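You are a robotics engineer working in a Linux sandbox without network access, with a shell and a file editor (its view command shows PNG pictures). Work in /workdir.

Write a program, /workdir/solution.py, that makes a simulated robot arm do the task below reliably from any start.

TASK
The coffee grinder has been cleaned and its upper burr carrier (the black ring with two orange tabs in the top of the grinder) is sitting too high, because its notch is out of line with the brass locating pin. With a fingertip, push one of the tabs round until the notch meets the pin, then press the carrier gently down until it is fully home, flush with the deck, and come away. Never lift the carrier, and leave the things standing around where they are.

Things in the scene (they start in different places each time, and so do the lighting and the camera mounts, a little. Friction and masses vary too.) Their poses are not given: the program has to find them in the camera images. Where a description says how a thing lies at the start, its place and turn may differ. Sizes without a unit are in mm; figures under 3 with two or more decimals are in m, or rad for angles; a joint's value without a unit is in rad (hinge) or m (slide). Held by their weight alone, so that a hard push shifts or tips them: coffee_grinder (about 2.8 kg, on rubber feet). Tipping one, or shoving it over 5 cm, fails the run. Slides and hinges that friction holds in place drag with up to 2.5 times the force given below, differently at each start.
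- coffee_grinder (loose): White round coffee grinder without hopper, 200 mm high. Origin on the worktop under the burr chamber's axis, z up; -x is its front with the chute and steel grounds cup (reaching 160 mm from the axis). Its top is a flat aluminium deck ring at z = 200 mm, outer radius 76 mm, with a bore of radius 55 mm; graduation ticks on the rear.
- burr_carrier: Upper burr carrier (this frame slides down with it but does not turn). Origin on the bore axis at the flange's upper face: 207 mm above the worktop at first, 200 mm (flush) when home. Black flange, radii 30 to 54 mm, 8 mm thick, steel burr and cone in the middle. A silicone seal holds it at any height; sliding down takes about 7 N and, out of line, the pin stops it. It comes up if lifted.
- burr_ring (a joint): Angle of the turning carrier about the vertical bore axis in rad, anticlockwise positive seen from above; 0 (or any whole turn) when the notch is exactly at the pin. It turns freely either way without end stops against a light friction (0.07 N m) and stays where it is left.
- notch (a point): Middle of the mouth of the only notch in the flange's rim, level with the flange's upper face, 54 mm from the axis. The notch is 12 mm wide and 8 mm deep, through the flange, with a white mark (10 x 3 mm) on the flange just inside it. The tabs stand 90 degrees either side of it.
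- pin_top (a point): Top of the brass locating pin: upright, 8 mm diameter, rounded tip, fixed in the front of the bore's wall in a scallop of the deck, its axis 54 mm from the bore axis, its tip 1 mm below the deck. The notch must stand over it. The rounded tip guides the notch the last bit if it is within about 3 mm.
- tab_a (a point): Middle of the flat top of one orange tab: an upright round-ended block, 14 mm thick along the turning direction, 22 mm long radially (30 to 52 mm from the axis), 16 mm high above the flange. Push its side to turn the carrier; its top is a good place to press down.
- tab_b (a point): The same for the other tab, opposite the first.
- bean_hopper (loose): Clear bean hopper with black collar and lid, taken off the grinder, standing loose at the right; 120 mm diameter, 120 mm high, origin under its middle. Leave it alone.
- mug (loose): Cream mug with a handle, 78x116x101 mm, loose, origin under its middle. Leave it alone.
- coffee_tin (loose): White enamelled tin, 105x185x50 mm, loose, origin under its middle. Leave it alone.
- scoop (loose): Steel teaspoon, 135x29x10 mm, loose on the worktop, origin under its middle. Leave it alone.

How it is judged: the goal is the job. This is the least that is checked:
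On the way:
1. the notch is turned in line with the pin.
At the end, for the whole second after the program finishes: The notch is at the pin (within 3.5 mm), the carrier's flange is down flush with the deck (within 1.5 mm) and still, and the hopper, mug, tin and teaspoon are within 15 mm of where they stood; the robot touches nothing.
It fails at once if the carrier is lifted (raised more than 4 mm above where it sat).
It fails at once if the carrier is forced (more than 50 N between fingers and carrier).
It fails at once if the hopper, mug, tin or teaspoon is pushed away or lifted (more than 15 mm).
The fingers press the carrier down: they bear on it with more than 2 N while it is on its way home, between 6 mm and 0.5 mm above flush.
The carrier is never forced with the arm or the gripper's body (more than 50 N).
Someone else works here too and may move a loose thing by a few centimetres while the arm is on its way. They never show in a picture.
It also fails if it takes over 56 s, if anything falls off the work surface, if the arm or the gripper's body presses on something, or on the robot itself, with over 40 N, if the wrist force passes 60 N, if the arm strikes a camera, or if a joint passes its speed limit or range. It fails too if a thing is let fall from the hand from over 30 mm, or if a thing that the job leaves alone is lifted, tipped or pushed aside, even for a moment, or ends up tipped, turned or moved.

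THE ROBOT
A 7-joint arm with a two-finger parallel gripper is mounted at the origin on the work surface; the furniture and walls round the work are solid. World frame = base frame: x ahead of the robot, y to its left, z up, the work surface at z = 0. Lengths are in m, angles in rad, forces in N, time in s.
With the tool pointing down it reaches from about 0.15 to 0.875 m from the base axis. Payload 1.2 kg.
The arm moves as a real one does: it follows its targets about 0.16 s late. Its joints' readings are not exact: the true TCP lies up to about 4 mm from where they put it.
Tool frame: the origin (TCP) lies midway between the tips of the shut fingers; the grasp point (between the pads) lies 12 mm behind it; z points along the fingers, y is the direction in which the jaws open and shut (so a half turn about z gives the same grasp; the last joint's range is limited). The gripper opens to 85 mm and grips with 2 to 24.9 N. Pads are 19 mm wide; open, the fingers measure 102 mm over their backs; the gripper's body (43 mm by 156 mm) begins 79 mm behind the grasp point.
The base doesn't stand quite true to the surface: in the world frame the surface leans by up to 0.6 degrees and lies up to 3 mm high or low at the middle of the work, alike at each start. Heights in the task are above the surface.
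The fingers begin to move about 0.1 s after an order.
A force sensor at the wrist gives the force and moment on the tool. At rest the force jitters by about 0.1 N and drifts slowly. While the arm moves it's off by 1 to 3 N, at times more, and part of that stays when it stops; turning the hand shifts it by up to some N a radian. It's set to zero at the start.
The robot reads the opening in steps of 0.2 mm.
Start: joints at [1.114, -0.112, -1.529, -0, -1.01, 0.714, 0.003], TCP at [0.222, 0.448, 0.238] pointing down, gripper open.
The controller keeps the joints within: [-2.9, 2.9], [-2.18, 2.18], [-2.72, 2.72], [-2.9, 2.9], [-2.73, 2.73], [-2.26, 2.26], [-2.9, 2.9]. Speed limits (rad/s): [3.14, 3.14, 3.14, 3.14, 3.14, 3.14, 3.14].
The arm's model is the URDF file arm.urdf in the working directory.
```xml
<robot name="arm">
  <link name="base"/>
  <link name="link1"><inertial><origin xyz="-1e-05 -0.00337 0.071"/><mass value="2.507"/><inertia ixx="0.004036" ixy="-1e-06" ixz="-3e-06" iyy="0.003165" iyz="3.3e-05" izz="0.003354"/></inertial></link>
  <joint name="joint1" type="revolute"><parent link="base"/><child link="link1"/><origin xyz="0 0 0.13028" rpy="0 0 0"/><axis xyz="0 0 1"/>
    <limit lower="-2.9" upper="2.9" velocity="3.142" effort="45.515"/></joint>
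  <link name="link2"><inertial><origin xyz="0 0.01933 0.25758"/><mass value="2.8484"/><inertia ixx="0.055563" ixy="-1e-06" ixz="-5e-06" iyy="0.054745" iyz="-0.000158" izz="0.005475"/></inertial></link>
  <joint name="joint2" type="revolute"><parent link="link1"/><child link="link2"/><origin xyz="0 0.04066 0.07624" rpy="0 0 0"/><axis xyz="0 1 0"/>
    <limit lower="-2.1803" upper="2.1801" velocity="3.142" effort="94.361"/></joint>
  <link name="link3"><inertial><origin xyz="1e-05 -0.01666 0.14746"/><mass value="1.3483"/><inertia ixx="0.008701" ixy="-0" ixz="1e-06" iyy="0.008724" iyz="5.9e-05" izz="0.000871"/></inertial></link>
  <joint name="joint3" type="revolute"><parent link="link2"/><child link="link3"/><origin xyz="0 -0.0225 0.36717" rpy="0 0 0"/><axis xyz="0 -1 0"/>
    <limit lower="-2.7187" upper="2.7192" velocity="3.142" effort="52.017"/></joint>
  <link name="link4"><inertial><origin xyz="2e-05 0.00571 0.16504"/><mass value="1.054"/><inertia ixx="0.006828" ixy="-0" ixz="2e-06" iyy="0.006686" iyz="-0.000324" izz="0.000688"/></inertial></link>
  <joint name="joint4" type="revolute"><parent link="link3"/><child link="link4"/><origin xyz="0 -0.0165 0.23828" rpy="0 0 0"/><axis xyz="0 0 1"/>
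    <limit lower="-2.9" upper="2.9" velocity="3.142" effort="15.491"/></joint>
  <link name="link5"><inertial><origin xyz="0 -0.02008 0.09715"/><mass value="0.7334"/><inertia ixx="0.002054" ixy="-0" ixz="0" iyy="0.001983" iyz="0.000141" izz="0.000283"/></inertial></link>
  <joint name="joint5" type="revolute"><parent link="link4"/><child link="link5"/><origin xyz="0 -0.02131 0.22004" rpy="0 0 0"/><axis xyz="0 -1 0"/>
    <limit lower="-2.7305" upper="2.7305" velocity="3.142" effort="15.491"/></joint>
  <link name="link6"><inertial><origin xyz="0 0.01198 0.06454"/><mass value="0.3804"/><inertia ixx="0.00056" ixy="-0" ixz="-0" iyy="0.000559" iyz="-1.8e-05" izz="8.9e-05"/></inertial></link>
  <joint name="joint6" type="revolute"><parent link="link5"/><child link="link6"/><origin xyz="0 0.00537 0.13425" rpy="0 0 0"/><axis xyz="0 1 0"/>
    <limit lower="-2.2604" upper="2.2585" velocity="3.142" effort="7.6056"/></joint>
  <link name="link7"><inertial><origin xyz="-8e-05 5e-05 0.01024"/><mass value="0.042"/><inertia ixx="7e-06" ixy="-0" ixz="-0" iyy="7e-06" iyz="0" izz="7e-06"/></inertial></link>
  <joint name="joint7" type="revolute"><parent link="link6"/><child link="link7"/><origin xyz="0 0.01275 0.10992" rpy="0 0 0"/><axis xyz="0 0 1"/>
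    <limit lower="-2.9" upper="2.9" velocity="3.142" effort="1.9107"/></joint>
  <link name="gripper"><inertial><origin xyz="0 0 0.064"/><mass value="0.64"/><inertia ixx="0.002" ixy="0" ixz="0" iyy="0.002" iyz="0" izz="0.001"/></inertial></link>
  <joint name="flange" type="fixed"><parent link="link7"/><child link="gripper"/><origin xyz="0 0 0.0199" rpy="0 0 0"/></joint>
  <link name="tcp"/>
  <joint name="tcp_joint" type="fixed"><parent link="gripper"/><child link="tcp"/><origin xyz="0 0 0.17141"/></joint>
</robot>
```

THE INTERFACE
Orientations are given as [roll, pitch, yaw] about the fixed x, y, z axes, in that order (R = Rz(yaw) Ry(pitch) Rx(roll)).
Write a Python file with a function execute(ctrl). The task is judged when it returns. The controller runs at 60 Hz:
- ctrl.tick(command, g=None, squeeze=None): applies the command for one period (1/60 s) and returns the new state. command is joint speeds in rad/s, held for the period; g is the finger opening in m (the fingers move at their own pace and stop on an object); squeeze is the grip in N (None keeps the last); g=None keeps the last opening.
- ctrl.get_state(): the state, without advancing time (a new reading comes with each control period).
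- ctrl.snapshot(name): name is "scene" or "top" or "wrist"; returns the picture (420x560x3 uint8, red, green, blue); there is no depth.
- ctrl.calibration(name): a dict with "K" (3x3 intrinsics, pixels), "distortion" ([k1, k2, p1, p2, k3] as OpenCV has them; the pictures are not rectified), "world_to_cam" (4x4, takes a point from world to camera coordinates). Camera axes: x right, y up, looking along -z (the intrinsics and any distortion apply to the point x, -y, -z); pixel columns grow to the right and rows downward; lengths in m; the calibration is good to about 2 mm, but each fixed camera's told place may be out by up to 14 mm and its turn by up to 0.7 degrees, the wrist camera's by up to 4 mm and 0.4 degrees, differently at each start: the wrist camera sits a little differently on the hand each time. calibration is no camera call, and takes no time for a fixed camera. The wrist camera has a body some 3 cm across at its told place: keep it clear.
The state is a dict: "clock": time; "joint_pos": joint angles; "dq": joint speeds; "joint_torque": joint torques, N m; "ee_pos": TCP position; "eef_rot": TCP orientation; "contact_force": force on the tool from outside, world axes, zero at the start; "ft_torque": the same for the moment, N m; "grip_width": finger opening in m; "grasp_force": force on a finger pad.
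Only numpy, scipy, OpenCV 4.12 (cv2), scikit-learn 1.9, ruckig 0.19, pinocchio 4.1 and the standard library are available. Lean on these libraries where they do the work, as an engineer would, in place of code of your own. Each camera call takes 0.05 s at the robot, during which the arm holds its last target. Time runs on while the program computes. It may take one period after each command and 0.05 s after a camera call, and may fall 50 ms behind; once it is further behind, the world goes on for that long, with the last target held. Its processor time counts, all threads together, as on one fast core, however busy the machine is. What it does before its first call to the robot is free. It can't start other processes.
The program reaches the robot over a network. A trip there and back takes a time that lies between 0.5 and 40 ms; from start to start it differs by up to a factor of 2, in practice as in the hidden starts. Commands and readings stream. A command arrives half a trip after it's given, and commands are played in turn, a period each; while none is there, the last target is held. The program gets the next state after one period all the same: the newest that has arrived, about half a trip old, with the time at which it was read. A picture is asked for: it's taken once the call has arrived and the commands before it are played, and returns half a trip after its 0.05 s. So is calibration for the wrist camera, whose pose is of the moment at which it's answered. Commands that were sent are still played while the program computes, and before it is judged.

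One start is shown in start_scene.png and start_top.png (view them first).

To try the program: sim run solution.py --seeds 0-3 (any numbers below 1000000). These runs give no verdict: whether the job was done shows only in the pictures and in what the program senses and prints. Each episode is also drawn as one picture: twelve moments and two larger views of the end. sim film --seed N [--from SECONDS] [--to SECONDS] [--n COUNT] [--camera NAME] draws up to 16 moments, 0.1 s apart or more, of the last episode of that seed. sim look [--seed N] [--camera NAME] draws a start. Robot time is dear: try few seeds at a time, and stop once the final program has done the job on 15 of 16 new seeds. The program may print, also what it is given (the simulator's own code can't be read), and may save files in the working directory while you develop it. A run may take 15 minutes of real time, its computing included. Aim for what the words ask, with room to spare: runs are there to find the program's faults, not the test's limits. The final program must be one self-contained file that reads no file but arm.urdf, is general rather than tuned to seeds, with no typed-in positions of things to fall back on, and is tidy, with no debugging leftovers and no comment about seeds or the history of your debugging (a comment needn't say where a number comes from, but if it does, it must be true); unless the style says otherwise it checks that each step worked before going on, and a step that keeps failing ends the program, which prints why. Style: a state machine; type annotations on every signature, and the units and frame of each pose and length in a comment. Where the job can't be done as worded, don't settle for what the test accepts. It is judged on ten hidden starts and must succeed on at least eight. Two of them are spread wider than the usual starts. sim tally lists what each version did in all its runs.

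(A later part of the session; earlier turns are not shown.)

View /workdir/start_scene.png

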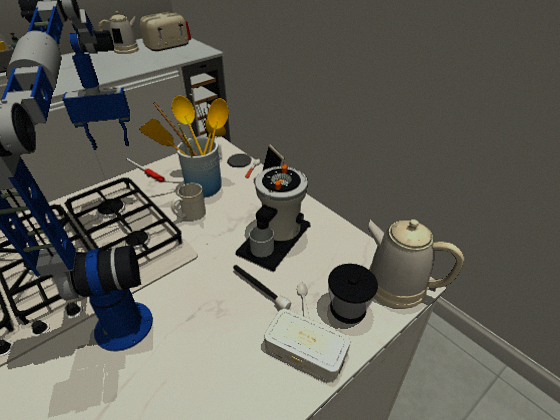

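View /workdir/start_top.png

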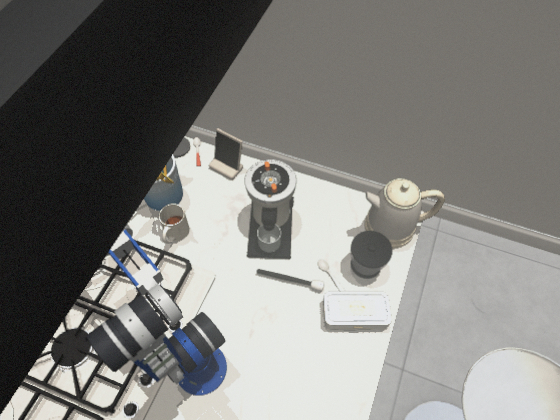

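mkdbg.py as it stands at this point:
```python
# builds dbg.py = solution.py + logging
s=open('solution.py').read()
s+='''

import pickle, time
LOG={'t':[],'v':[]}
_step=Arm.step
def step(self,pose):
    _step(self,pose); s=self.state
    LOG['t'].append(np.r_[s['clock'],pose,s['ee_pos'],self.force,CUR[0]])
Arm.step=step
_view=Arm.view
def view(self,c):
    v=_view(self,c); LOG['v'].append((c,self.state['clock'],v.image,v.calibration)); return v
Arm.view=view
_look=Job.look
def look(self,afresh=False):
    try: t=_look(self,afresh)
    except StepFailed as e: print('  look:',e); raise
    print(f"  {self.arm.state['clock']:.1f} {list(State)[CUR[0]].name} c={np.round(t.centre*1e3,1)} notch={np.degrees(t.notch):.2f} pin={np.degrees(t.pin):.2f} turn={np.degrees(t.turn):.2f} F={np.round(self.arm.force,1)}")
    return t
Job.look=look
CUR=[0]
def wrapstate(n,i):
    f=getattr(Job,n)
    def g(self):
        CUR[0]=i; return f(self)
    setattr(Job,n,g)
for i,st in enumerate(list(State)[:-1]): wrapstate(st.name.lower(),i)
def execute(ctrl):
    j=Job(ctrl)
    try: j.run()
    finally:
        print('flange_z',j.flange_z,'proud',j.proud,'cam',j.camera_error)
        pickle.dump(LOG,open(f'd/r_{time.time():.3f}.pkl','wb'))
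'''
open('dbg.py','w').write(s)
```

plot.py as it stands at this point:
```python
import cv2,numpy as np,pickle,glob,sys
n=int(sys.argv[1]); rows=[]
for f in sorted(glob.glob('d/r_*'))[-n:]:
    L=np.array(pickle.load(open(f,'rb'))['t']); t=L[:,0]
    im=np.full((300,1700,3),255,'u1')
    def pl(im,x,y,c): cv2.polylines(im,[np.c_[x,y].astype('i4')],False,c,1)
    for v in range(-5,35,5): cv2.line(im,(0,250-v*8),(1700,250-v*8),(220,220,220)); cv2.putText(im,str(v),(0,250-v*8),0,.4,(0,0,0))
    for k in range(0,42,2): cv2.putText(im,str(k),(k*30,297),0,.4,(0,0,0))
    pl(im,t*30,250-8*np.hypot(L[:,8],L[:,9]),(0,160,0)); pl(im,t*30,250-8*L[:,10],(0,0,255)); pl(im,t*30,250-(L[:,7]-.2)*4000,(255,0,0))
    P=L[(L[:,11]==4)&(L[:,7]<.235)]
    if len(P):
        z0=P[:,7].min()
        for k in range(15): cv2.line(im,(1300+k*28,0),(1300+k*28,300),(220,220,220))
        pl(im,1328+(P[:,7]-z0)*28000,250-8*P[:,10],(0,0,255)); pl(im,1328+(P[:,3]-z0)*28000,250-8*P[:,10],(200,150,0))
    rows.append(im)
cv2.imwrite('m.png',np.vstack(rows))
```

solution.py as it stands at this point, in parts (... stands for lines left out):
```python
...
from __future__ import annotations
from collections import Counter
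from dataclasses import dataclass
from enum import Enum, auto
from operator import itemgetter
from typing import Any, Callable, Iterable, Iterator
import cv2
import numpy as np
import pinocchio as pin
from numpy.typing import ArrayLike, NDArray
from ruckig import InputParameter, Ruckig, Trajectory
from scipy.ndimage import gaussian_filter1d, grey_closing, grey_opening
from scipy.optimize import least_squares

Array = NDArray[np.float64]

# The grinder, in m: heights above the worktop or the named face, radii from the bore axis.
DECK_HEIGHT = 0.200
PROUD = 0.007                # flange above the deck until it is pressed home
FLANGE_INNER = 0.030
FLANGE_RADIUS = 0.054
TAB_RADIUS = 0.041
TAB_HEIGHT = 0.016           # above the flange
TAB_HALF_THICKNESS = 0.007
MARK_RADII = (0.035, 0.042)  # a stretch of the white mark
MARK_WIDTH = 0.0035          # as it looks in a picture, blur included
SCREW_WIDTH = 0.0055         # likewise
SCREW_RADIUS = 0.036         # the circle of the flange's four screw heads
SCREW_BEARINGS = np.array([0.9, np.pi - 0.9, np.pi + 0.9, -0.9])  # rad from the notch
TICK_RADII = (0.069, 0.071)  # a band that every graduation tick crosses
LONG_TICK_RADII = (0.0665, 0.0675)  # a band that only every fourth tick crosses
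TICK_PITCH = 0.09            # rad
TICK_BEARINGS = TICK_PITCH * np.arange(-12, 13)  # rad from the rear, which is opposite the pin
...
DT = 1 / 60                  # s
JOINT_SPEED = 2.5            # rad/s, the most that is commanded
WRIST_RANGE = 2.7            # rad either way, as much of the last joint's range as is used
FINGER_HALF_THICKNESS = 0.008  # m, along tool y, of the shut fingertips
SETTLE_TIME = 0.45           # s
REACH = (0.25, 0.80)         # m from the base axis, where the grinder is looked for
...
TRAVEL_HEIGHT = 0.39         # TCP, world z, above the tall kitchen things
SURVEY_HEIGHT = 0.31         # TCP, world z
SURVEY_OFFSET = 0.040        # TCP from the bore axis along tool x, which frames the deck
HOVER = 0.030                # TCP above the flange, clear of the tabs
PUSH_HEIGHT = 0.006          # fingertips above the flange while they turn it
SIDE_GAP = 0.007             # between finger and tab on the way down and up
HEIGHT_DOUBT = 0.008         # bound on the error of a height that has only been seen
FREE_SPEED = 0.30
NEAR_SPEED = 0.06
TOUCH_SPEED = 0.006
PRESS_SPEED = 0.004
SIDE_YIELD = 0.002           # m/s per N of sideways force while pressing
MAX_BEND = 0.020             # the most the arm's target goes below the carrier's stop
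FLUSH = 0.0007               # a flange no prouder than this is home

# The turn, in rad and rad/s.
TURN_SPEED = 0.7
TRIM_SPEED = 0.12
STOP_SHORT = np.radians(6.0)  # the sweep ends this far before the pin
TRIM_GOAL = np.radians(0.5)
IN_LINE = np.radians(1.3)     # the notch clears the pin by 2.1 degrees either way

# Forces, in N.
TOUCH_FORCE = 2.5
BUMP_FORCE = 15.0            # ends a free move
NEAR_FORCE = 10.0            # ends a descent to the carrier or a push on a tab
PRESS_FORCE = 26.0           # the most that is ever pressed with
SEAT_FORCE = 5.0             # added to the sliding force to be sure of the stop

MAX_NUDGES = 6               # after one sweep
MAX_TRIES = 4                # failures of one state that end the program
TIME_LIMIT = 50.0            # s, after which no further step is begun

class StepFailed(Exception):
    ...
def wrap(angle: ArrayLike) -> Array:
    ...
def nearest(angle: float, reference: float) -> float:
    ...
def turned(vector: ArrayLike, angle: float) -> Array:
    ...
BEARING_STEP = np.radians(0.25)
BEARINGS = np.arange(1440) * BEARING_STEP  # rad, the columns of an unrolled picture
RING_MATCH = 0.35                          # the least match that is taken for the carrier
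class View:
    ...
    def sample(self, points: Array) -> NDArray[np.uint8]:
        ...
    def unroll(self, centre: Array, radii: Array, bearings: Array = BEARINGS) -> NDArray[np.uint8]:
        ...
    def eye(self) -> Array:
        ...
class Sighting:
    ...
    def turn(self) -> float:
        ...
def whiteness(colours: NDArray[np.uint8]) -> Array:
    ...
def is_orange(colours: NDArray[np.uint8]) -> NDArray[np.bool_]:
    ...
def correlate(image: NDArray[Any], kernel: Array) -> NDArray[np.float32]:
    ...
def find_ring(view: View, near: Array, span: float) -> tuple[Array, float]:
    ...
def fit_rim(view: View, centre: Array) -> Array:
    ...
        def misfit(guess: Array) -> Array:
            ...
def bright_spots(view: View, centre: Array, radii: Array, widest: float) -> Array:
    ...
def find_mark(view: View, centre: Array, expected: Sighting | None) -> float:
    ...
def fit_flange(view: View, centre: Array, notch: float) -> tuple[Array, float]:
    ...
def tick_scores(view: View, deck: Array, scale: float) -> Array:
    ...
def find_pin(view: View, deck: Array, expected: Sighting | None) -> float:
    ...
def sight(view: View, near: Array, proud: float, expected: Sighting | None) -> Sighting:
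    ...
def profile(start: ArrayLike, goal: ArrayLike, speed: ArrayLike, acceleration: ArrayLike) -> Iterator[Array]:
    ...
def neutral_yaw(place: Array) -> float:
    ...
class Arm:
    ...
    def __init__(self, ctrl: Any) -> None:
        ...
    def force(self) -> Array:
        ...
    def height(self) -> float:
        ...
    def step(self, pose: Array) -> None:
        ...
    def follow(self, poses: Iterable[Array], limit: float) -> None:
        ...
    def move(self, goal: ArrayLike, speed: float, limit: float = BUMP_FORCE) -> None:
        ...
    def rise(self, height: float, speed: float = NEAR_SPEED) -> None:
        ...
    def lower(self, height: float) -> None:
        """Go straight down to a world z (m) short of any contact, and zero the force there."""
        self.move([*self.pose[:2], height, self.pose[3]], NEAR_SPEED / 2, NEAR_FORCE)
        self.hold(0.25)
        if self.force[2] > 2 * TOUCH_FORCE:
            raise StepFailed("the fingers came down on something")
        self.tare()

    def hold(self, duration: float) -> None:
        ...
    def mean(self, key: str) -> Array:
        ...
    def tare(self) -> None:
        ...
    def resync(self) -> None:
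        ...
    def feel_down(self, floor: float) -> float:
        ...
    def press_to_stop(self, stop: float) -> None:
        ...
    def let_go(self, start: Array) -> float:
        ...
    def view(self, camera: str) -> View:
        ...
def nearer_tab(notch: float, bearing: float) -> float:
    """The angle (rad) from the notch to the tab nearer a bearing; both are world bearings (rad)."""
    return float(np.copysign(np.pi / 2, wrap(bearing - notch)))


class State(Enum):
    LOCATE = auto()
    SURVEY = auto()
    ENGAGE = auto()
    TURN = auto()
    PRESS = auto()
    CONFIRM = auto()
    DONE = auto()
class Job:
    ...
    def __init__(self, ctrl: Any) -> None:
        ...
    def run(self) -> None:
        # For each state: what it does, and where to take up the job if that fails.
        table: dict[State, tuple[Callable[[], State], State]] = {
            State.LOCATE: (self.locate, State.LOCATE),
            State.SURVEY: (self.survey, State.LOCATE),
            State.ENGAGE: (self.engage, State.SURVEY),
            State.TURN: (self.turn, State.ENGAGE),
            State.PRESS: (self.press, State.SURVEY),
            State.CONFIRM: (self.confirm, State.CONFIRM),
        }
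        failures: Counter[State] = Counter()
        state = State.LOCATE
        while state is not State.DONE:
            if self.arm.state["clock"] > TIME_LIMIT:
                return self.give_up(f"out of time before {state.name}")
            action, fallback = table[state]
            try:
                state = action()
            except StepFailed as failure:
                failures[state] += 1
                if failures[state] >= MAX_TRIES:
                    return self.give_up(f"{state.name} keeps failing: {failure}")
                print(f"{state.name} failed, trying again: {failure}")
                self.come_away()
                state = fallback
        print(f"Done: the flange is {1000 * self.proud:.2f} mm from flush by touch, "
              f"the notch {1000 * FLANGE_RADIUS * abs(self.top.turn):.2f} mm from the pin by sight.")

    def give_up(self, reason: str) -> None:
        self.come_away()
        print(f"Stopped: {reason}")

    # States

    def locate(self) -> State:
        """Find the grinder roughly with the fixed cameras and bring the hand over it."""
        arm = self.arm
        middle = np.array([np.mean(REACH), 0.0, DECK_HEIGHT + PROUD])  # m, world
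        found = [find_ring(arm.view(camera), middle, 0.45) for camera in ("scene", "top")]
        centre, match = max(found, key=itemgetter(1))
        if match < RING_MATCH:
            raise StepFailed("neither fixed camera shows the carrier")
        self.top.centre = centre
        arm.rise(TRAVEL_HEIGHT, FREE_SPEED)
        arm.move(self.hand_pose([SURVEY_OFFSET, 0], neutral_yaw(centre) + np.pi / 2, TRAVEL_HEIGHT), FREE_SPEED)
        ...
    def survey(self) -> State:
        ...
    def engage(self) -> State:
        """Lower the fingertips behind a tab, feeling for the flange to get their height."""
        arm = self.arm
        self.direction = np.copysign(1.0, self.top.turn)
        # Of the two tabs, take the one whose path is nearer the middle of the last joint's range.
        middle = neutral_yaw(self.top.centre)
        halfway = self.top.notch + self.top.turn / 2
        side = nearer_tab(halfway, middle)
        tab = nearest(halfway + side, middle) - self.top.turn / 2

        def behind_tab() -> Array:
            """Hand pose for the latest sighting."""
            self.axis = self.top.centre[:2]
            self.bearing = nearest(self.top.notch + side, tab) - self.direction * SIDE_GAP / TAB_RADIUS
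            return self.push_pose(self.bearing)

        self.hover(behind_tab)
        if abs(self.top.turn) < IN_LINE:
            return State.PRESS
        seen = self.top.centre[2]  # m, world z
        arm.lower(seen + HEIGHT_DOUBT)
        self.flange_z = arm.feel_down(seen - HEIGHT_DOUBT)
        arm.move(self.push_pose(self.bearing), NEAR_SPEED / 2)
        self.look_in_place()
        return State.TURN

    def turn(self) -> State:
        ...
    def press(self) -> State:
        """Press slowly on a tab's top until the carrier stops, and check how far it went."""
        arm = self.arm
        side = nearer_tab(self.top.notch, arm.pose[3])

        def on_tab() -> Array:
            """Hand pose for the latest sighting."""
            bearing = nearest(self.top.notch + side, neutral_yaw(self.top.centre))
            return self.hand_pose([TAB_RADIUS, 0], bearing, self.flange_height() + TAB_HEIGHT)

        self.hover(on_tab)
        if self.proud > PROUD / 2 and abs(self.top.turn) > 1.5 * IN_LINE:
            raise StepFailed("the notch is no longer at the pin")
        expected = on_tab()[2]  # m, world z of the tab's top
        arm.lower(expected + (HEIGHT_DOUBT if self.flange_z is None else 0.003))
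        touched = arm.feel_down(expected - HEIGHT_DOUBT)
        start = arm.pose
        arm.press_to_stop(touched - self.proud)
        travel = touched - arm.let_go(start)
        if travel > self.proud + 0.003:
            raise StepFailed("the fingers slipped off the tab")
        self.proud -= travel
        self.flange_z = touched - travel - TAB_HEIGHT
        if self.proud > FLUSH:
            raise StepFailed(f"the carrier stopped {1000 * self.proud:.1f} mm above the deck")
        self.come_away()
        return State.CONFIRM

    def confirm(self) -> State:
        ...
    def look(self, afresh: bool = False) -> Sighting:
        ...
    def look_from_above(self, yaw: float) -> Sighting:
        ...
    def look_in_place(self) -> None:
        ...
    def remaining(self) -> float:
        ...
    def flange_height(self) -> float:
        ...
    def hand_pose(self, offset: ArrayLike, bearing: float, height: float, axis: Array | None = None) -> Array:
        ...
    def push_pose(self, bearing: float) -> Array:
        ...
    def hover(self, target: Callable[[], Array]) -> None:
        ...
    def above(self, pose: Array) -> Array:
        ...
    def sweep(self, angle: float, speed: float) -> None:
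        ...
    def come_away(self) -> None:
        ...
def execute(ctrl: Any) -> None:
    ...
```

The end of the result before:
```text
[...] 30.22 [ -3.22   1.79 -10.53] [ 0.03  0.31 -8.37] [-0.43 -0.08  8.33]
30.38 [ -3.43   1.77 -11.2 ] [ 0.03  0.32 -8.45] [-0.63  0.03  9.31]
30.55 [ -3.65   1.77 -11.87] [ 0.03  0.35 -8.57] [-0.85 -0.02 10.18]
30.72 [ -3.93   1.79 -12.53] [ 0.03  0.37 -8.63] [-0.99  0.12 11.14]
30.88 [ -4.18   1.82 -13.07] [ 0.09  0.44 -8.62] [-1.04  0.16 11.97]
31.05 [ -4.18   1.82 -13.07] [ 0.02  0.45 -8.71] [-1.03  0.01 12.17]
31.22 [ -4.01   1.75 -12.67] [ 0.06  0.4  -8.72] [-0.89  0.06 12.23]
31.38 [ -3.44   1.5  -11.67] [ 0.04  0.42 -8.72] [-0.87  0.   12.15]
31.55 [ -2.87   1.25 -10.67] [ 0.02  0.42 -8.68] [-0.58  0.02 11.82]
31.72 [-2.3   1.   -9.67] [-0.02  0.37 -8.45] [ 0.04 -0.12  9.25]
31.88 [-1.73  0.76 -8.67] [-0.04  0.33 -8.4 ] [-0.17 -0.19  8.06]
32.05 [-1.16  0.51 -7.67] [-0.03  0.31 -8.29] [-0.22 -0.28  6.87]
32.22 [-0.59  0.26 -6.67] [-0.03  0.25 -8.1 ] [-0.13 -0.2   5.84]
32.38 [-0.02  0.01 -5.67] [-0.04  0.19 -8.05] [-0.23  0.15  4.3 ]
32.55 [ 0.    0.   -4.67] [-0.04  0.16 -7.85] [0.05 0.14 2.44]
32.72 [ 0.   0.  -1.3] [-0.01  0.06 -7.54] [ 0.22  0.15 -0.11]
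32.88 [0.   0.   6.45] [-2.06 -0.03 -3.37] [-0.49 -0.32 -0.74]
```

```bash
cd /workdir; md5sum solution.py; sim run solution.py --seeds 3000-3007 | grep -vE "printed:"
```

```text
66611e0c1fe933417dc62cf5ce573d83  solution.py
seed 3000: ran (33.93 s, 0.07 s of it while the program computed)
  peaks (forces smoothed over 0.04 s; joint_speed as a share of its limit): {'wrist_N': 12.61, 'joint_speed': 0.63}; upsets: ['coffee_grinder was moved 17 mm at 8.8 s']
    Done: the flange is 0.03 mm from flush by touch, the notch 0.15 mm from the pin by sight.
seed 3001: ran (32.19 s, 0.16 s of it while the program computed)
  peaks (forces smoothed over 0.04 s; joint_speed as a share of its limit): {'wrist_N': 12.36, 'joint_speed': 0.63}
    Done: the flange is 0.00 mm from flush by touch, the notch 0.03 mm from the pin by sight.
seed 3002: ran (32.32 s, 0.13 s of it while the program computed)
  peaks (forces smoothed over 0.04 s; joint_speed as a share of its limit): {'wrist_N': 12.27, 'joint_speed': 0.63}
    Done: the flange is 0.02 mm from flush by touch, the notch 0.30 mm from the pin by sight.
seed 3003: ran (30.63 s, 0.13 s of it while the program computed)
  peaks (forces smoothed over 0.04 s; joint_speed as a share of its limit): {'wrist_N': 12.33, 'joint_speed': 0.63}
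    Done: the flange is 0.01 mm from flush by touch, the notch 0.20 mm from the pin by sight.
seed 3004: ran (29.15 s, 0.05 s of it while the program computed)
  peaks (forces smoothed over 0.04 s; joint_speed as a share of its limit): {'wrist_N': 12.3, 'joint_speed': 0.63}
    Done: the flange is -0.01 mm from flush by touch, the notch 0.36 mm from the pin by sight.
seed 3005: ran (43.94 s, 0.13 s of it while the program computed)
  peaks (forces smoothed over 0.04 s; joint_speed as a share of its limit): {'wrist_N': 11.93, 'joint_speed': 0.64}; upsets: ['coffee_grinder was moved 35 mm at 12.1 s']
    ENGAGE failed, trying again: the fingers found nothing to touch
    Done: the flange is -0.02 mm from flush by touch, the notch 0.04 mm from the pin by sight.
seed 3006: ran (51.76 s, 0.12 s of it while the program computed)
  peaks (forces smoothed over 0.04 s; joint_speed as a share of its limit): {'wrist_N': 18.97, 'joint_speed': 0.63}; upsets: ['coffee_grinder was moved 27 mm at 10.4 s']
    ENGAGE failed, trying again: the hand met a force of over 10 N
    PRESS failed, trying again: the carrier stopped 1.1 mm above the deck
    PRESS failed, trying again: the carrier stopped 1.1 mm above the deck
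    Stopped: out of time before PRESS
seed 3007: ran (33.14 s, 0.14 s of it while the program computed)
  peaks (forces smoothed over 0.04 s; joint_speed as a share of its limit): {'wrist_N': 12.19, 'joint_speed': 0.63}
    Done: the flange is -0.01 mm from flush by touch, the notch 0.36 mm from the pin by sight.
seed 3000 drawn, picture: /workdir/pics/film_54_3000.png
seed 3001 drawn, picture: /workdir/pics/film_54_3001.png
seed 3002 drawn, picture: /workdir/pics/film_54_3002.png
seed 3003 drawn, picture: /workdir/pics/film_54_3003.png
seed 3004 drawn, picture: /workdir/pics/film_54_3004.png
seed 3005 drawn, picture: /workdir/pics/film_54_3005.png
seed 3006 drawn, picture: /workdir/pics/film_54_3006.png
seed 3007 drawn, picture: /workdir/pics/film_54_3007.png
8 run
```

```bash
cd /workdir; python mkdbg.py; sim run dbg.py --seeds 3006 | grep -v drawn; python plot.py 1; python - <<'E'
import numpy as np,pickle,glob
np.set_printoptions(precision=2,suppress=True,linewidth=150)
L=np.array(pickle.load(open(sorted(glob.glob('d/r_*'))[-1],'rb'))['t'])
for r in L[(L[:,0]>10.3)&(L[:,0]<12)][::5]: print(f'{r[0]:.2f}',r[3]*1e3,r[5:8]*1e3,r[8:11])
E
```

View /workdir/m.png

View /workdir/pics/film_54_3006.png

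```text
seed 3006: ran (51.76 s, 0.12 s of it while the program computed)
  peaks (forces smoothed over 0.04 s; joint_speed as a share of its limit): {'wrist_N': 18.97, 'joint_speed': 0.63}; upsets: ['coffee_grinder was moved 27 mm at 10.4 s']
  printed:
      4.8 SURVEY c=[620.9  -2.  203.2] notch=68.07 pin=-166.50 turn=125.43 F=[-0.   0.1  0.4]
      7.5 SURVEY c=[622.3  -1.3 203.8] notch=68.08 pin=-166.50 turn=125.42 F=[0.2 0.2 0.3]
      9.2 ENGAGE c=[622.2  -2.1 203.8] notch=68.18 pin=-166.50 turn=125.32 F=[-0.   0.3  0.2]
    ENGAGE failed, trying again: the hand met a force of over 10 N
      12.6 SURVEY c=[642.4  16.5 202.7] notch=67.81 pin=-166.50 turn=125.69 F=[ 0.  -0.1  0.2]
      15.4 SURVEY c=[641.1  15.7 202.8] notch=67.88 pin=-166.50 turn=125.62 F=[-0.2  0.2  0.3]
      17.7 ENGAGE c=[642.4  15.8 203. ] notch=67.97 pin=-166.50 turn=125.53 F=[-0.1  0.1  0.2]
      21.6 ENGAGE c=[642.8  15.8 203.2] notch=67.96 pin=-166.50 turn=125.54 F=[ 0.1 -0.1 -0.6]
      26.0 TURN c=[642.2  16.7 202.7] notch=-171.60 pin=-166.50 turn=5.10 F=[-2.3  1.4  0.7]
      27.4 TURN c=[642.1  16.7 202.7] notch=-167.85 pin=-166.50 turn=1.35 F=[-2.8  0.8  0.9]
      28.3 TURN c=[642.1  16.7 202.7] notch=-166.84 pin=-166.50 turn=0.34 F=[-3.   0.4  1. ]
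      30.3 PRESS c=[642.   16.5 202.8] notch=-166.79 pin=-166.50 turn=0.29 F=[ 0.1  0.  -0.3]
    PRESS failed, trying again: the carrier stopped 1.1 mm above the deck
      38.4 SURVEY c=[641.2  15.7 196.2] notch=-166.79 pin=-166.50 turn=0.29 F=[-0.2  0.6 -0.3]
      41.2 SURVEY c=[642.3  16.4 197.1] notch=-166.85 pin=-166.50 turn=0.35 F=[-0.   0.5 -0.1]
      42.6 PRESS c=[642.5  15.8 197.4] notch=-166.79 pin=-166.50 turn=0.29 F=[0.2 0.2 0. ]
    PRESS failed, trying again: the carrier stopped 1.1 mm above the deck
      47.5 SURVEY c=[642.3  16.2 197.3] notch=-166.85 pin=-166.50 turn=0.35 F=[-0.  -0.2 -0.1]
      50.3 SURVEY c=[641.2  15.9 196.3] notch=-166.78 pin=-166.50 turn=0.28 F=[-0.4 -0.3 -0.5]
    Stopped: out of time before PRESS
    flange_z 0.1975090016355212 proud 0.001066682763323828 cam [ 0.00018184 -0.00056303]
1 run
10.32 214.7121592941427 [595.16  32.23 220.84] [-0.31  0.13  0.06]
10.40 212.44919633117973 [595.18  32.23 217.96] [-0.12 -0.02 -0.46]
10.48 211.85632845828476 [593.97  30.6  217.57] [-4.88  0.04 13.84]
10.57 212.65262475458104 [593.24  29.3  218.59] [-6.48 -0.61 17.38]
10.65 216.19667812094954 [593.22  29.22 218.56] [-6.75 -0.09 17.31]
10.73 221.14442082208168 [593.25  29.26 218.74] [-6.4  -0.99 15.24]
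10.82 226.14442082208168 [593.2   29.   219.22] [-3.75  0.08  7.26]
10.90 230.90521297741313 [594.19  29.19 220.  ] [0.8  0.7  0.71]
10.98 233.52404306121332 [595.48  30.04 223.24] [-1.34  0.88  0.41]
11.07 233.84045104901645 [593.52  31.26 227.76] [-0.15 -0.78 -0.18]
11.15 234.30341401197944 [595.25  33.32 230.89] [-0.07  1.67  0.11]
11.23 237.51492088569228 [595.88  32.86 232.47] [-0.12 -0.11 -0.11]
11.32 244.22986213385343 [594.79  33.1  234.3 ] [-0.45  0.22  0.13]
11.40 252.0836258314918 [597.36  33.57 238.2 ] [ 0.11  0.05 -0.22]
11.48 259.960439073782 [599.81  33.98 244.51] [-0.4  -0.87 -0.2 ]
11.57 267.8372523160722 [602.18  34.45 251.89] [ 0.78 -0.15  0.39]
11.65 275.7140655583624 [604.61  34.86 259.69] [-0.31 -1.01 -0.23]
11.73 283.5908788006526 [607.02  35.38 267.58] [-0.16 -1.32  0.65]
11.82 291.4676920429428 [609.39  35.82 275.46] [ 0.98 -0.32  0.86]
11.90 299.3276898226911 [611.79  36.3  283.32] [ 0.41 -1.84 -0.08]
11.98 306.12925173070374 [614.07  36.72 291.11] [ 0.04 -0.66 -0.22]
```

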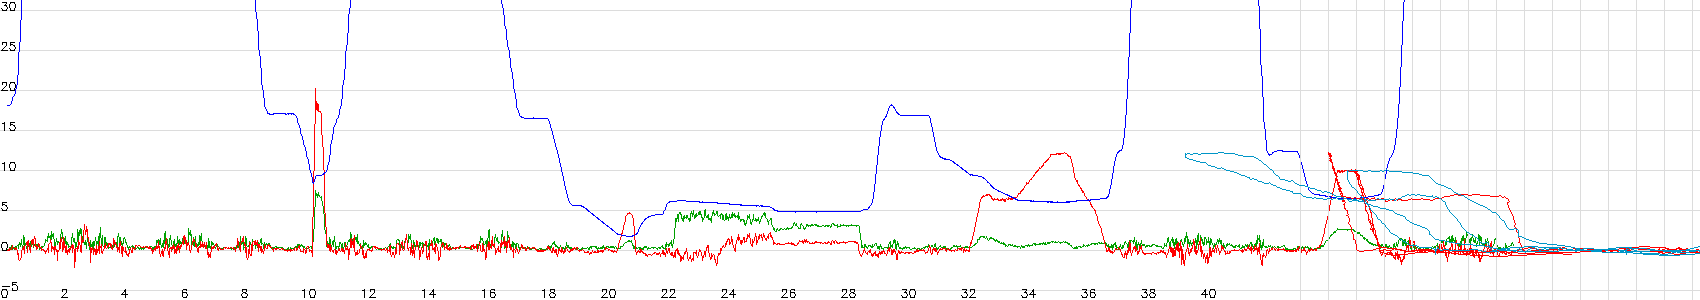

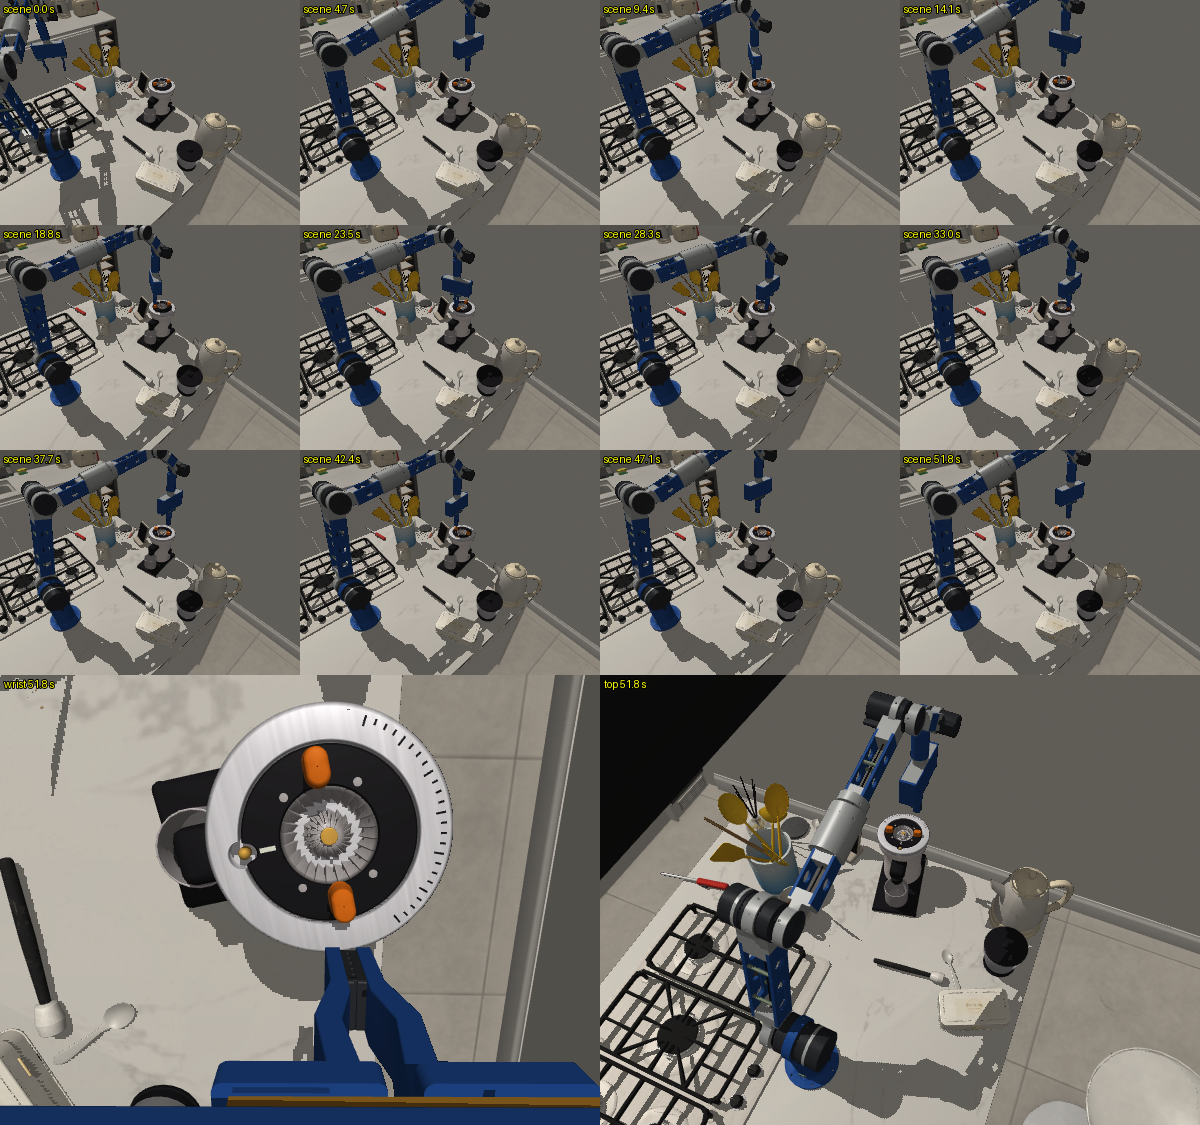

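```bash
cd /workdir; python - <<'E'
s=open('solution.py').read()
def rep(a,b):
    global s
    assert a in s,a
    s=s.replace(a,b)
rep('''        self.move([*self.pose[:2], height, self.pose[3]], NEAR_SPEED / 2, NEAR_FORCE)
        self.hold(0.25)
        if self.force[2] > 2 * TOUCH_FORCE:
            raise StepFailed("the fingers came down on something")
''','''        self.move([*self.pose[:2], height, self.pose[3]], LOWER_SPEED, LOWER_FORCE)
        self.follow([self.pose] * round(0.25 / DT), LOWER_FORCE)
''')
rep("NEAR_FORCE = 10.0            # ends a descent to the carrier or a push on a tab\n","LOWER_FORCE = 5.0            # ends a descent that should meet nothing\nTURN_FORCE = 10.0            # ends a push on a tab\n")
s=s.replace("NEAR_FORCE","TURN_FORCE")
rep("TOUCH_SPEED = 0.006\n","LOWER_SPEED = 0.02\nTOUCH_SPEED = 0.006\n")
rep("arm.move(self.push_pose(self.bearing), NEAR_SPEED / 2)","arm.move(self.push_pose(self.bearing), LOWER_SPEED)")
rep("PROUD = 0.007 ","DECK_MID_RADIUS = 0.066\nPROUD = 0.007 ")
rep("    CONFIRM = auto()\n","    GAUGE = auto()\n    CONFIRM = auto()\n")
rep("            State.CONFIRM: (","            State.GAUGE: (self.gauge, State.SURVEY),\n            State.CONFIRM: (")
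rep('''        if self.proud > FLUSH:
            raise StepFailed(f"the carrier stopped {1000 * self.proud:.1f} mm above the deck")
        self.come_away()
        return State.CONFIRM
''','''        self.come_away()
        return State.CONFIRM if self.proud < FLUSH else State.GAUGE

    def gauge(self) -> State:
        """The carrier went less far than it should, but may have been lower already:
        feel the deck just outside the pressed tab and compare the heights."""
        arm, flange = self.arm, self.flange_height()
        outward = arm.pose[:2] - self.top.centre[:2]  # m, world
        place = self.top.centre[:2] + DECK_MID_RADIUS * outward / np.linalg.norm(outward)  # m, world
        arm.move(np.r_[place, arm.pose[2:]], FREE_SPEED)
        arm.lower(flange + HEIGHT_MARGIN)
        self.proud = flange - arm.feel_down(flange - PROUD - HEIGHT_MARGIN)
        if self.proud > FLUSH:
            raise StepFailed(f"the carrier stopped {1000 * self.proud:.1f} mm above the deck")
        self.come_away()
        return State.CONFIRM
''')
rep("if self.flange_z is None else 0.003))","if self.flange_z is None else HEIGHT_MARGIN))")
rep("if travel > self.proud + 0.003:","if travel > self.proud + HEIGHT_MARGIN:")
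rep("FREE_SPEED = 0.30\n","HEIGHT_MARGIN = 0.003        # the same for a height that has been felt nearby\nFREE_SPEED = 0.30\n")
open('solution.py','w').write(s)
E
python mkdbg.py; sim run dbg.py --seeds 3006 | grep -v drawn; sed 's/return State.CONFIRM if self.proud < FLUSH else State.GAUGE/print("by travel",self.proud); return State.GAUGE/' dbg.py > dbg2.py; sim run dbg2.py --seeds 2,6 | grep -E "seed|travel|Done|Stop|fail"
```

```text
seed 3006: ran (44.58 s, 0.12 s of it while the program computed)
  peaks (forces smoothed over 0.04 s; joint_speed as a share of its limit): {'wrist_N': 17.13, 'joint_speed': 0.63}; upsets: ['coffee_grinder was moved 27 mm at 10.7 s']
  printed:
      4.8 SURVEY c=[620.9  -2.  203.2] notch=68.07 pin=-166.50 turn=125.43 F=[-0.   0.1  0.4]
      7.5 SURVEY c=[622.3  -1.3 203.8] notch=68.08 pin=-166.50 turn=125.42 F=[0.2 0.2 0.3]
      9.2 ENGAGE c=[622.2  -2.1 203.8] notch=68.18 pin=-166.50 turn=125.32 F=[-0.   0.3  0.2]
    ENGAGE failed, trying again: the hand met a force of over 5 N
      12.8 SURVEY c=[642.2  16.5 202.8] notch=67.81 pin=-166.50 turn=125.69 F=[0.2 0.2 0. ]
      15.6 SURVEY c=[641.1  15.7 202.8] notch=67.86 pin=-166.50 turn=125.64 F=[-0.3  0.1  0.1]
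      17.9 ENGAGE c=[642.5  15.9 203.1] notch=67.99 pin=-166.50 turn=125.51 F=[-0.1 -0.1  0.3]
      22.3 ENGAGE c=[642.9  15.9 203.3] notch=67.97 pin=-166.25 turn=125.78 F=[ 0.4 -0.4 -0.1]
      26.7 TURN c=[642.1  16.7 202.8] notch=-171.49 pin=-166.50 turn=4.99 F=[-2.4  1.4  1.4]
      28.0 TURN c=[642.   16.7 202.8] notch=-167.37 pin=-166.50 turn=0.87 F=[-2.7  0.9  1.7]
      28.9 TURN c=[642.   16.7 202.8] notch=-166.85 pin=-166.50 turn=0.35 F=[-2.7  1.3  1.6]
      30.9 PRESS c=[641.9  16.5 203. ] notch=-166.83 pin=-166.50 turn=0.33 F=[ 0.2 -0.5 -0.1]
      43.2 CONFIRM c=[641.7  16.1 196.4] notch=-166.84 pin=-166.50 turn=0.34 F=[ 0.2 -0.2 -0.2]
    Done: the flange is 0.11 mm from flush by touch, the notch 0.32 mm from the pin by sight.
    flange_z 0.19688092425616993 proud 0.0001135754139878209 cam [ 0.00041054 -0.00051737]
1 run
seed 2: ran (35.95 s, 0.05 s of it while the program computed)
    by travel 9.498238702964658e-06
    Done: the flange is 0.03 mm from flush by touch, the notch 0.35 mm from the pin by sight.
seed 6: ran (35.48 s)
    by travel -4.276120428418125e-05
    Done: the flange is 0.08 mm from flush by touch, the notch 0.04 mm from the pin by sight.
seed 2 drawn, picture: /workdir/pics/film_58_2.png
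seed 6 drawn, picture: /workdir/pics/film_58_6.png
```

```bash
cd /workdir; python - <<'E'
s=open('solution.py').read()
a='''        self.come_away()
        return State.CONFIRM if self.proud'''
assert a in s
s=s.replace(a,'''        if self.proud > PROUD / 2:
            raise StepFailed("the carrier would not go down")
'''+a)
open('solution.py','w').write(s)
E
md5sum solution.py; sim run solution.py --seeds 4000-4007 | grep -vE "printed:"
```

```text
100301ee2b7574efc1ada76604e548c4  solution.py
seed 4000: ran (32.71 s, 0.13 s of it while the program computed)
  peaks (forces smoothed over 0.04 s; joint_speed as a share of its limit): {'wrist_N': 12.52, 'joint_speed': 0.63}
    Done: the flange is 0.09 mm from flush by touch, the notch 0.48 mm from the pin by sight.
seed 4001: ran (30.99 s, 0.15 s of it while the program computed)
  peaks (forces smoothed over 0.04 s; joint_speed as a share of its limit): {'wrist_N': 12.57, 'joint_speed': 0.63}
    Done: the flange is -0.08 mm from flush by touch, the notch 0.24 mm from the pin by sight.
seed 4002: ran (31.6 s, 0.12 s of it while the program computed)
  peaks (forces smoothed over 0.04 s; joint_speed as a share of its limit): {'wrist_N': 12.31, 'joint_speed': 0.64}; upsets: ['coffee_grinder was moved 17 mm at 8.3 s']
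    Done: the flange is -0.04 mm from flush by touch, the notch 0.37 mm from the pin by sight.
seed 4003: ran (33.34 s, 0.07 s of it while the program computed)
  peaks (forces smoothed over 0.04 s; joint_speed as a share of its limit): {'wrist_N': 12.24, 'joint_speed': 0.63}
    Done: the flange is -0.00 mm from flush by touch, the notch 0.00 mm from the pin by sight.
seed 4004: ran (32.59 s)
  peaks (forces smoothed over 0.04 s; joint_speed as a share of its limit): {'wrist_N': 12.05, 'joint_speed': 0.63}; upsets: ['coffee_grinder was moved 32 mm at 8.4 s']
    Done: the flange is -0.05 mm from flush by touch, the notch 0.14 mm from the pin by sight.
seed 4005: ran (31.97 s, 0.11 s of it while the program computed)
  peaks (forces smoothed over 0.04 s; joint_speed as a share of its limit): {'wrist_N': 11.98, 'joint_speed': 0.64}
    Done: the flange is 0.01 mm from flush by touch, the notch 0.12 mm from the pin by sight.
seed 4006: ran (30.47 s, 0.11 s of it while the program computed)
  peaks (forces smoothed over 0.04 s; joint_speed as a share of its limit): {'wrist_N': 11.91, 'joint_speed': 0.63}
    Done: the flange is 0.04 mm from flush by touch, the notch 0.38 mm from the pin by sight.
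seed 4007: ran (32.93 s, 0.13 s of it while the program computed)
  peaks (forces smoothed over 0.04 s; joint_speed as a share of its limit): {'wrist_N': 12.54, 'joint_speed': 0.64}; upsets: ['coffee_grinder was moved 26 mm at 8.5 s']
    Done: the flange is 0.00 mm from flush by touch, the notch 0.04 mm from the pin by sight.
seed 4000 drawn, picture: /workdir/pics/film_66_4000.png
seed 4001 drawn, picture: /workdir/pics/film_66_4001.png
seed 4002 drawn, picture: /workdir/pics/film_66_4002.png
seed 4003 drawn, picture: /workdir/pics/film_66_4003.png
seed 4004 drawn, picture: /workdir/pics/film_66_4004.png
seed 4005 drawn, picture: /workdir/pics/film_66_4005.png
seed 4006 drawn, picture: /workdir/pics/film_66_4006.png
seed 4007 drawn, picture: /workdir/pics/film_66_4007.png
8 run
```

```bash
cd /workdir; sim run solution.py --seeds 4008-4015 | grep -vE "printed:|drawn"; python - <<'E'
import cv2,glob,numpy as np
ims=[]
for s in range(4000,4016):
    im=cv2.imread(sorted(glob.glob(f'pics/film_*_{s}.png'))[-1])[675:,:600]; im=cv2.resize(im,(440,330),interpolation=cv2.INTER_AREA); ims.append(im)
cv2.imwrite('m.png',np.vstack([np.hstack(ims[i:i+4]) for i in range(0,16,4)]))
E
```

View /workdir/m.png

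```text
seed 4008: ran (31.9 s, 0.13 s of it while the program computed)
  peaks (forces smoothed over 0.04 s; joint_speed as a share of its limit): {'wrist_N': 12.46, 'joint_speed': 0.64}
    Done: the flange is 0.00 mm from flush by touch, the notch 0.04 mm from the pin by sight.
seed 4009: ran (32.85 s, 0.07 s of it while the program computed)
  peaks (forces smoothed over 0.04 s; joint_speed as a share of its limit): {'wrist_N': 11.95, 'joint_speed': 0.64}
    Done: the flange is 0.00 mm from flush by touch, the notch 0.06 mm from the pin by sight.
seed 4010: ran (32.85 s, 0.08 s of it while the program computed)
  peaks (forces smoothed over 0.04 s; joint_speed as a share of its limit): {'wrist_N': 12.43, 'joint_speed': 0.64}; upsets: ['coffee_grinder was moved 19 mm at 8.6 s']
    Done: the flange is -0.03 mm from flush by touch, the notch 0.10 mm from the pin by sight.
seed 4011: ran (44.1 s, 0.07 s of it while the program computed)
  peaks (forces smoothed over 0.04 s; joint_speed as a share of its limit): {'wrist_N': 12.61, 'joint_speed': 0.64}; upsets: ['coffee_grinder was moved 21 mm at 12.0 s']
    ENGAGE failed, trying again: the grinder has moved
    Done: the flange is 0.02 mm from flush by touch, the notch 0.03 mm from the pin by sight.
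seed 4012: ran (33.62 s, 0.05 s of it while the program computed)
  peaks (forces smoothed over 0.04 s; joint_speed as a share of its limit): {'wrist_N': 12.34, 'joint_speed': 0.63}
    Done: the flange is -0.01 mm from flush by touch, the notch 0.11 mm from the pin by sight.
seed 4013: ran (31.29 s, 0.12 s of it while the program computed)
  peaks (forces smoothed over 0.04 s; joint_speed as a share of its limit): {'wrist_N': 11.99, 'joint_speed': 0.64}
    Done: the flange is -0.01 mm from flush by touch, the notch 0.23 mm from the pin by sight.
seed 4014: ran (45.24 s, 0.12 s of it while the program computed)
  peaks (forces smoothed over 0.04 s; joint_speed as a share of its limit): {'wrist_N': 13.79, 'joint_speed': 0.63}; upsets: ['coffee_grinder was moved 34 mm at 10.5 s']
    ENGAGE failed, trying again: the hand met a force of over 5 N
    Done: the flange is -0.07 mm from flush by touch, the notch 0.38 mm from the pin by sight.
seed 4015: ran (30.92 s, 0.12 s of it while the program computed)
  peaks (forces smoothed over 0.04 s; joint_speed as a share of its limit): {'wrist_N': 12.25, 'joint_speed': 0.63}
    Done: the flange is -0.06 mm from flush by touch, the notch 0.39 mm from the pin by sight.
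8 run
```

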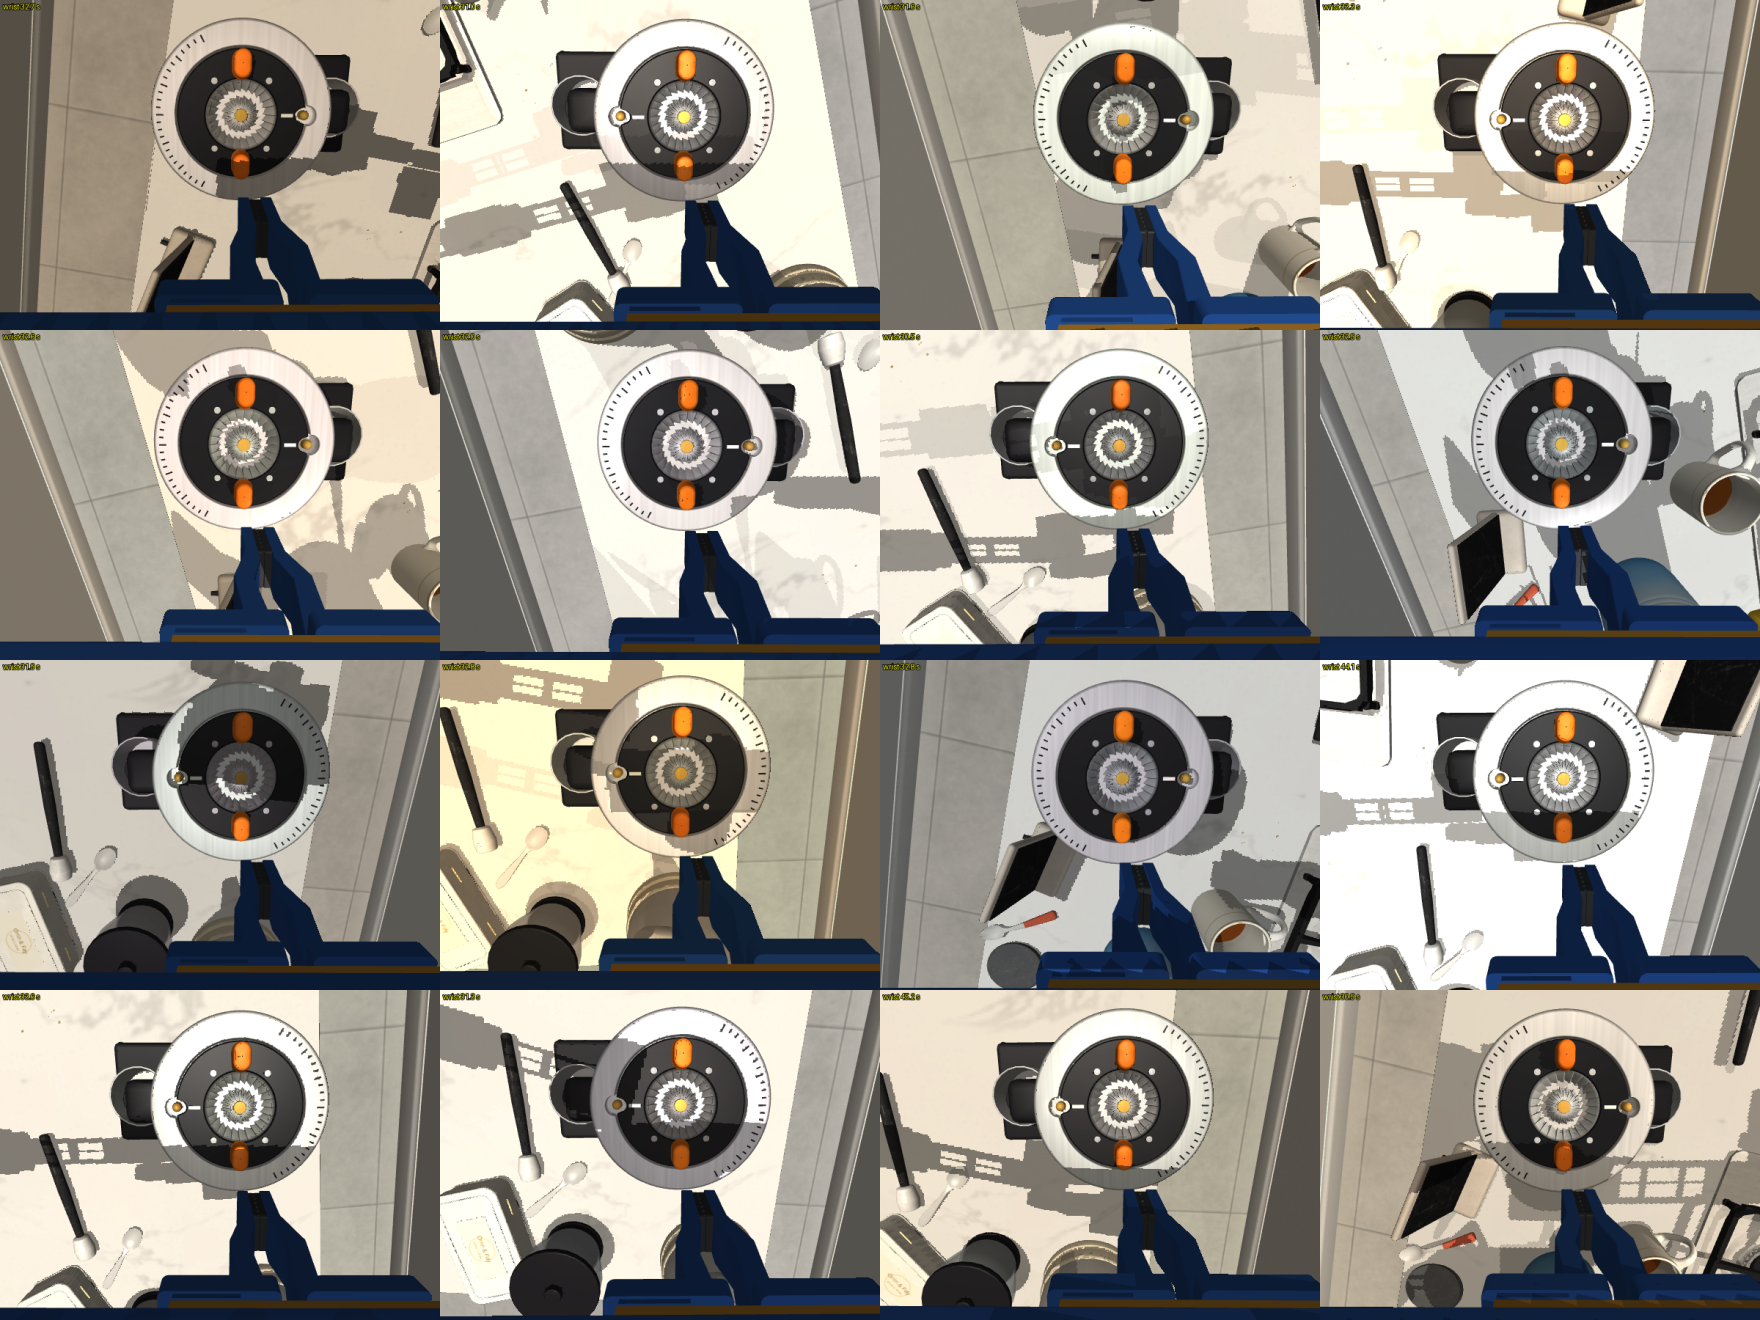

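```bash
cd /workdir; md5sum solution.py; python - <<'E'
import ast,re
s=open('solution.py').read(); t=ast.parse(s)
for n in ast.walk(t):
    if isinstance(n,ast.FunctionDef) and (n.returns is None or any(a.annotation is None and a.arg!='self' for a in n.args.args)): print('unannotated',n.name)
for c in re.findall(r'^([A-Z_]+) =',s,re.M):
    if len(re.findall(r'\b'+c+r'\b',s))<2: print('unused',c)
print(re.findall(r'seed|pickle|debug|open\(',s), s.count('\n'))
E
sim tally | tail -22; rm -rf d __pycache__ an*.py probe*.py dbg*.py mkdbg.py plot.py kin.py tri.py solw.py m.png m2.png p0_*.png; ls
```

```text
100301ee2b7574efc1ada76604e548c4  solution.py
[] 727
versions 1-4: 12 runs
version 5, dbg.py: 4 runs, on seeds 2-5; peak wrist force 12 N, highest fall 0 mm, largest shift of a thing to be left alone 0 mm
version 6, dbg.py: 6 runs, on seeds 3,5-9; peak wrist force 12 N, highest fall 0 mm, largest shift of a thing to be left alone 0 mm
version 7, solution.py: 8 runs, on seeds 1000-1007; peak wrist force 13 N, highest fall 0 mm, largest shift of a thing to be left alone 0 mm
version 8, dbg.py: 1 runs, on seeds 1005; peak wrist force 12 N, highest fall 0 mm, largest shift of a thing to be left alone 0 mm
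version 9, solution.py: 8 runs, on seeds 2000-2007; peak wrist force 13 N, highest fall 0 mm, largest shift of a thing to be left alone 0 mm
version 10, dbg.py: 2 runs, on seeds 2000,2006; peak wrist force 12 N, highest fall 0 mm, largest shift of a thing to be left alone 0 mm
version 11, dbg.py: 3 runs, on seeds 1005,2000,2006; peak wrist force 12 N, highest fall 0 mm, largest shift of a thing to be left alone 0 mm
version 12, dbg.py: 3 runs, on seeds 2000,2006,3006; peak wrist force 19 N, highest fall 0 mm, largest shift of a thing to be left alone 0 mm
version 13, solution.py: 8 runs, on seeds 3000-3007; peak wrist force 19 N, highest fall 0 mm, largest shift of a thing to be left alone 0 mm
version 14, dbg.py: 1 runs, on seeds 3006; peak wrist force 17 N, highest fall 0 mm, largest shift of a thing to be left alone 0 mm
version 15, dbg2.py: 2 runs, on seeds 2,6; peak wrist force 13 N, highest fall 0 mm, largest shift of a thing to be left alone 0 mm
version 16, solution.py as it stands: 16 runs, on seeds 4000-4015; peak wrist force 14 N, highest fall 0 mm, largest shift of a thing to be left alone 0 mm
arm.urdf
pics
solution.py
start_scene.png
start_top.png
```

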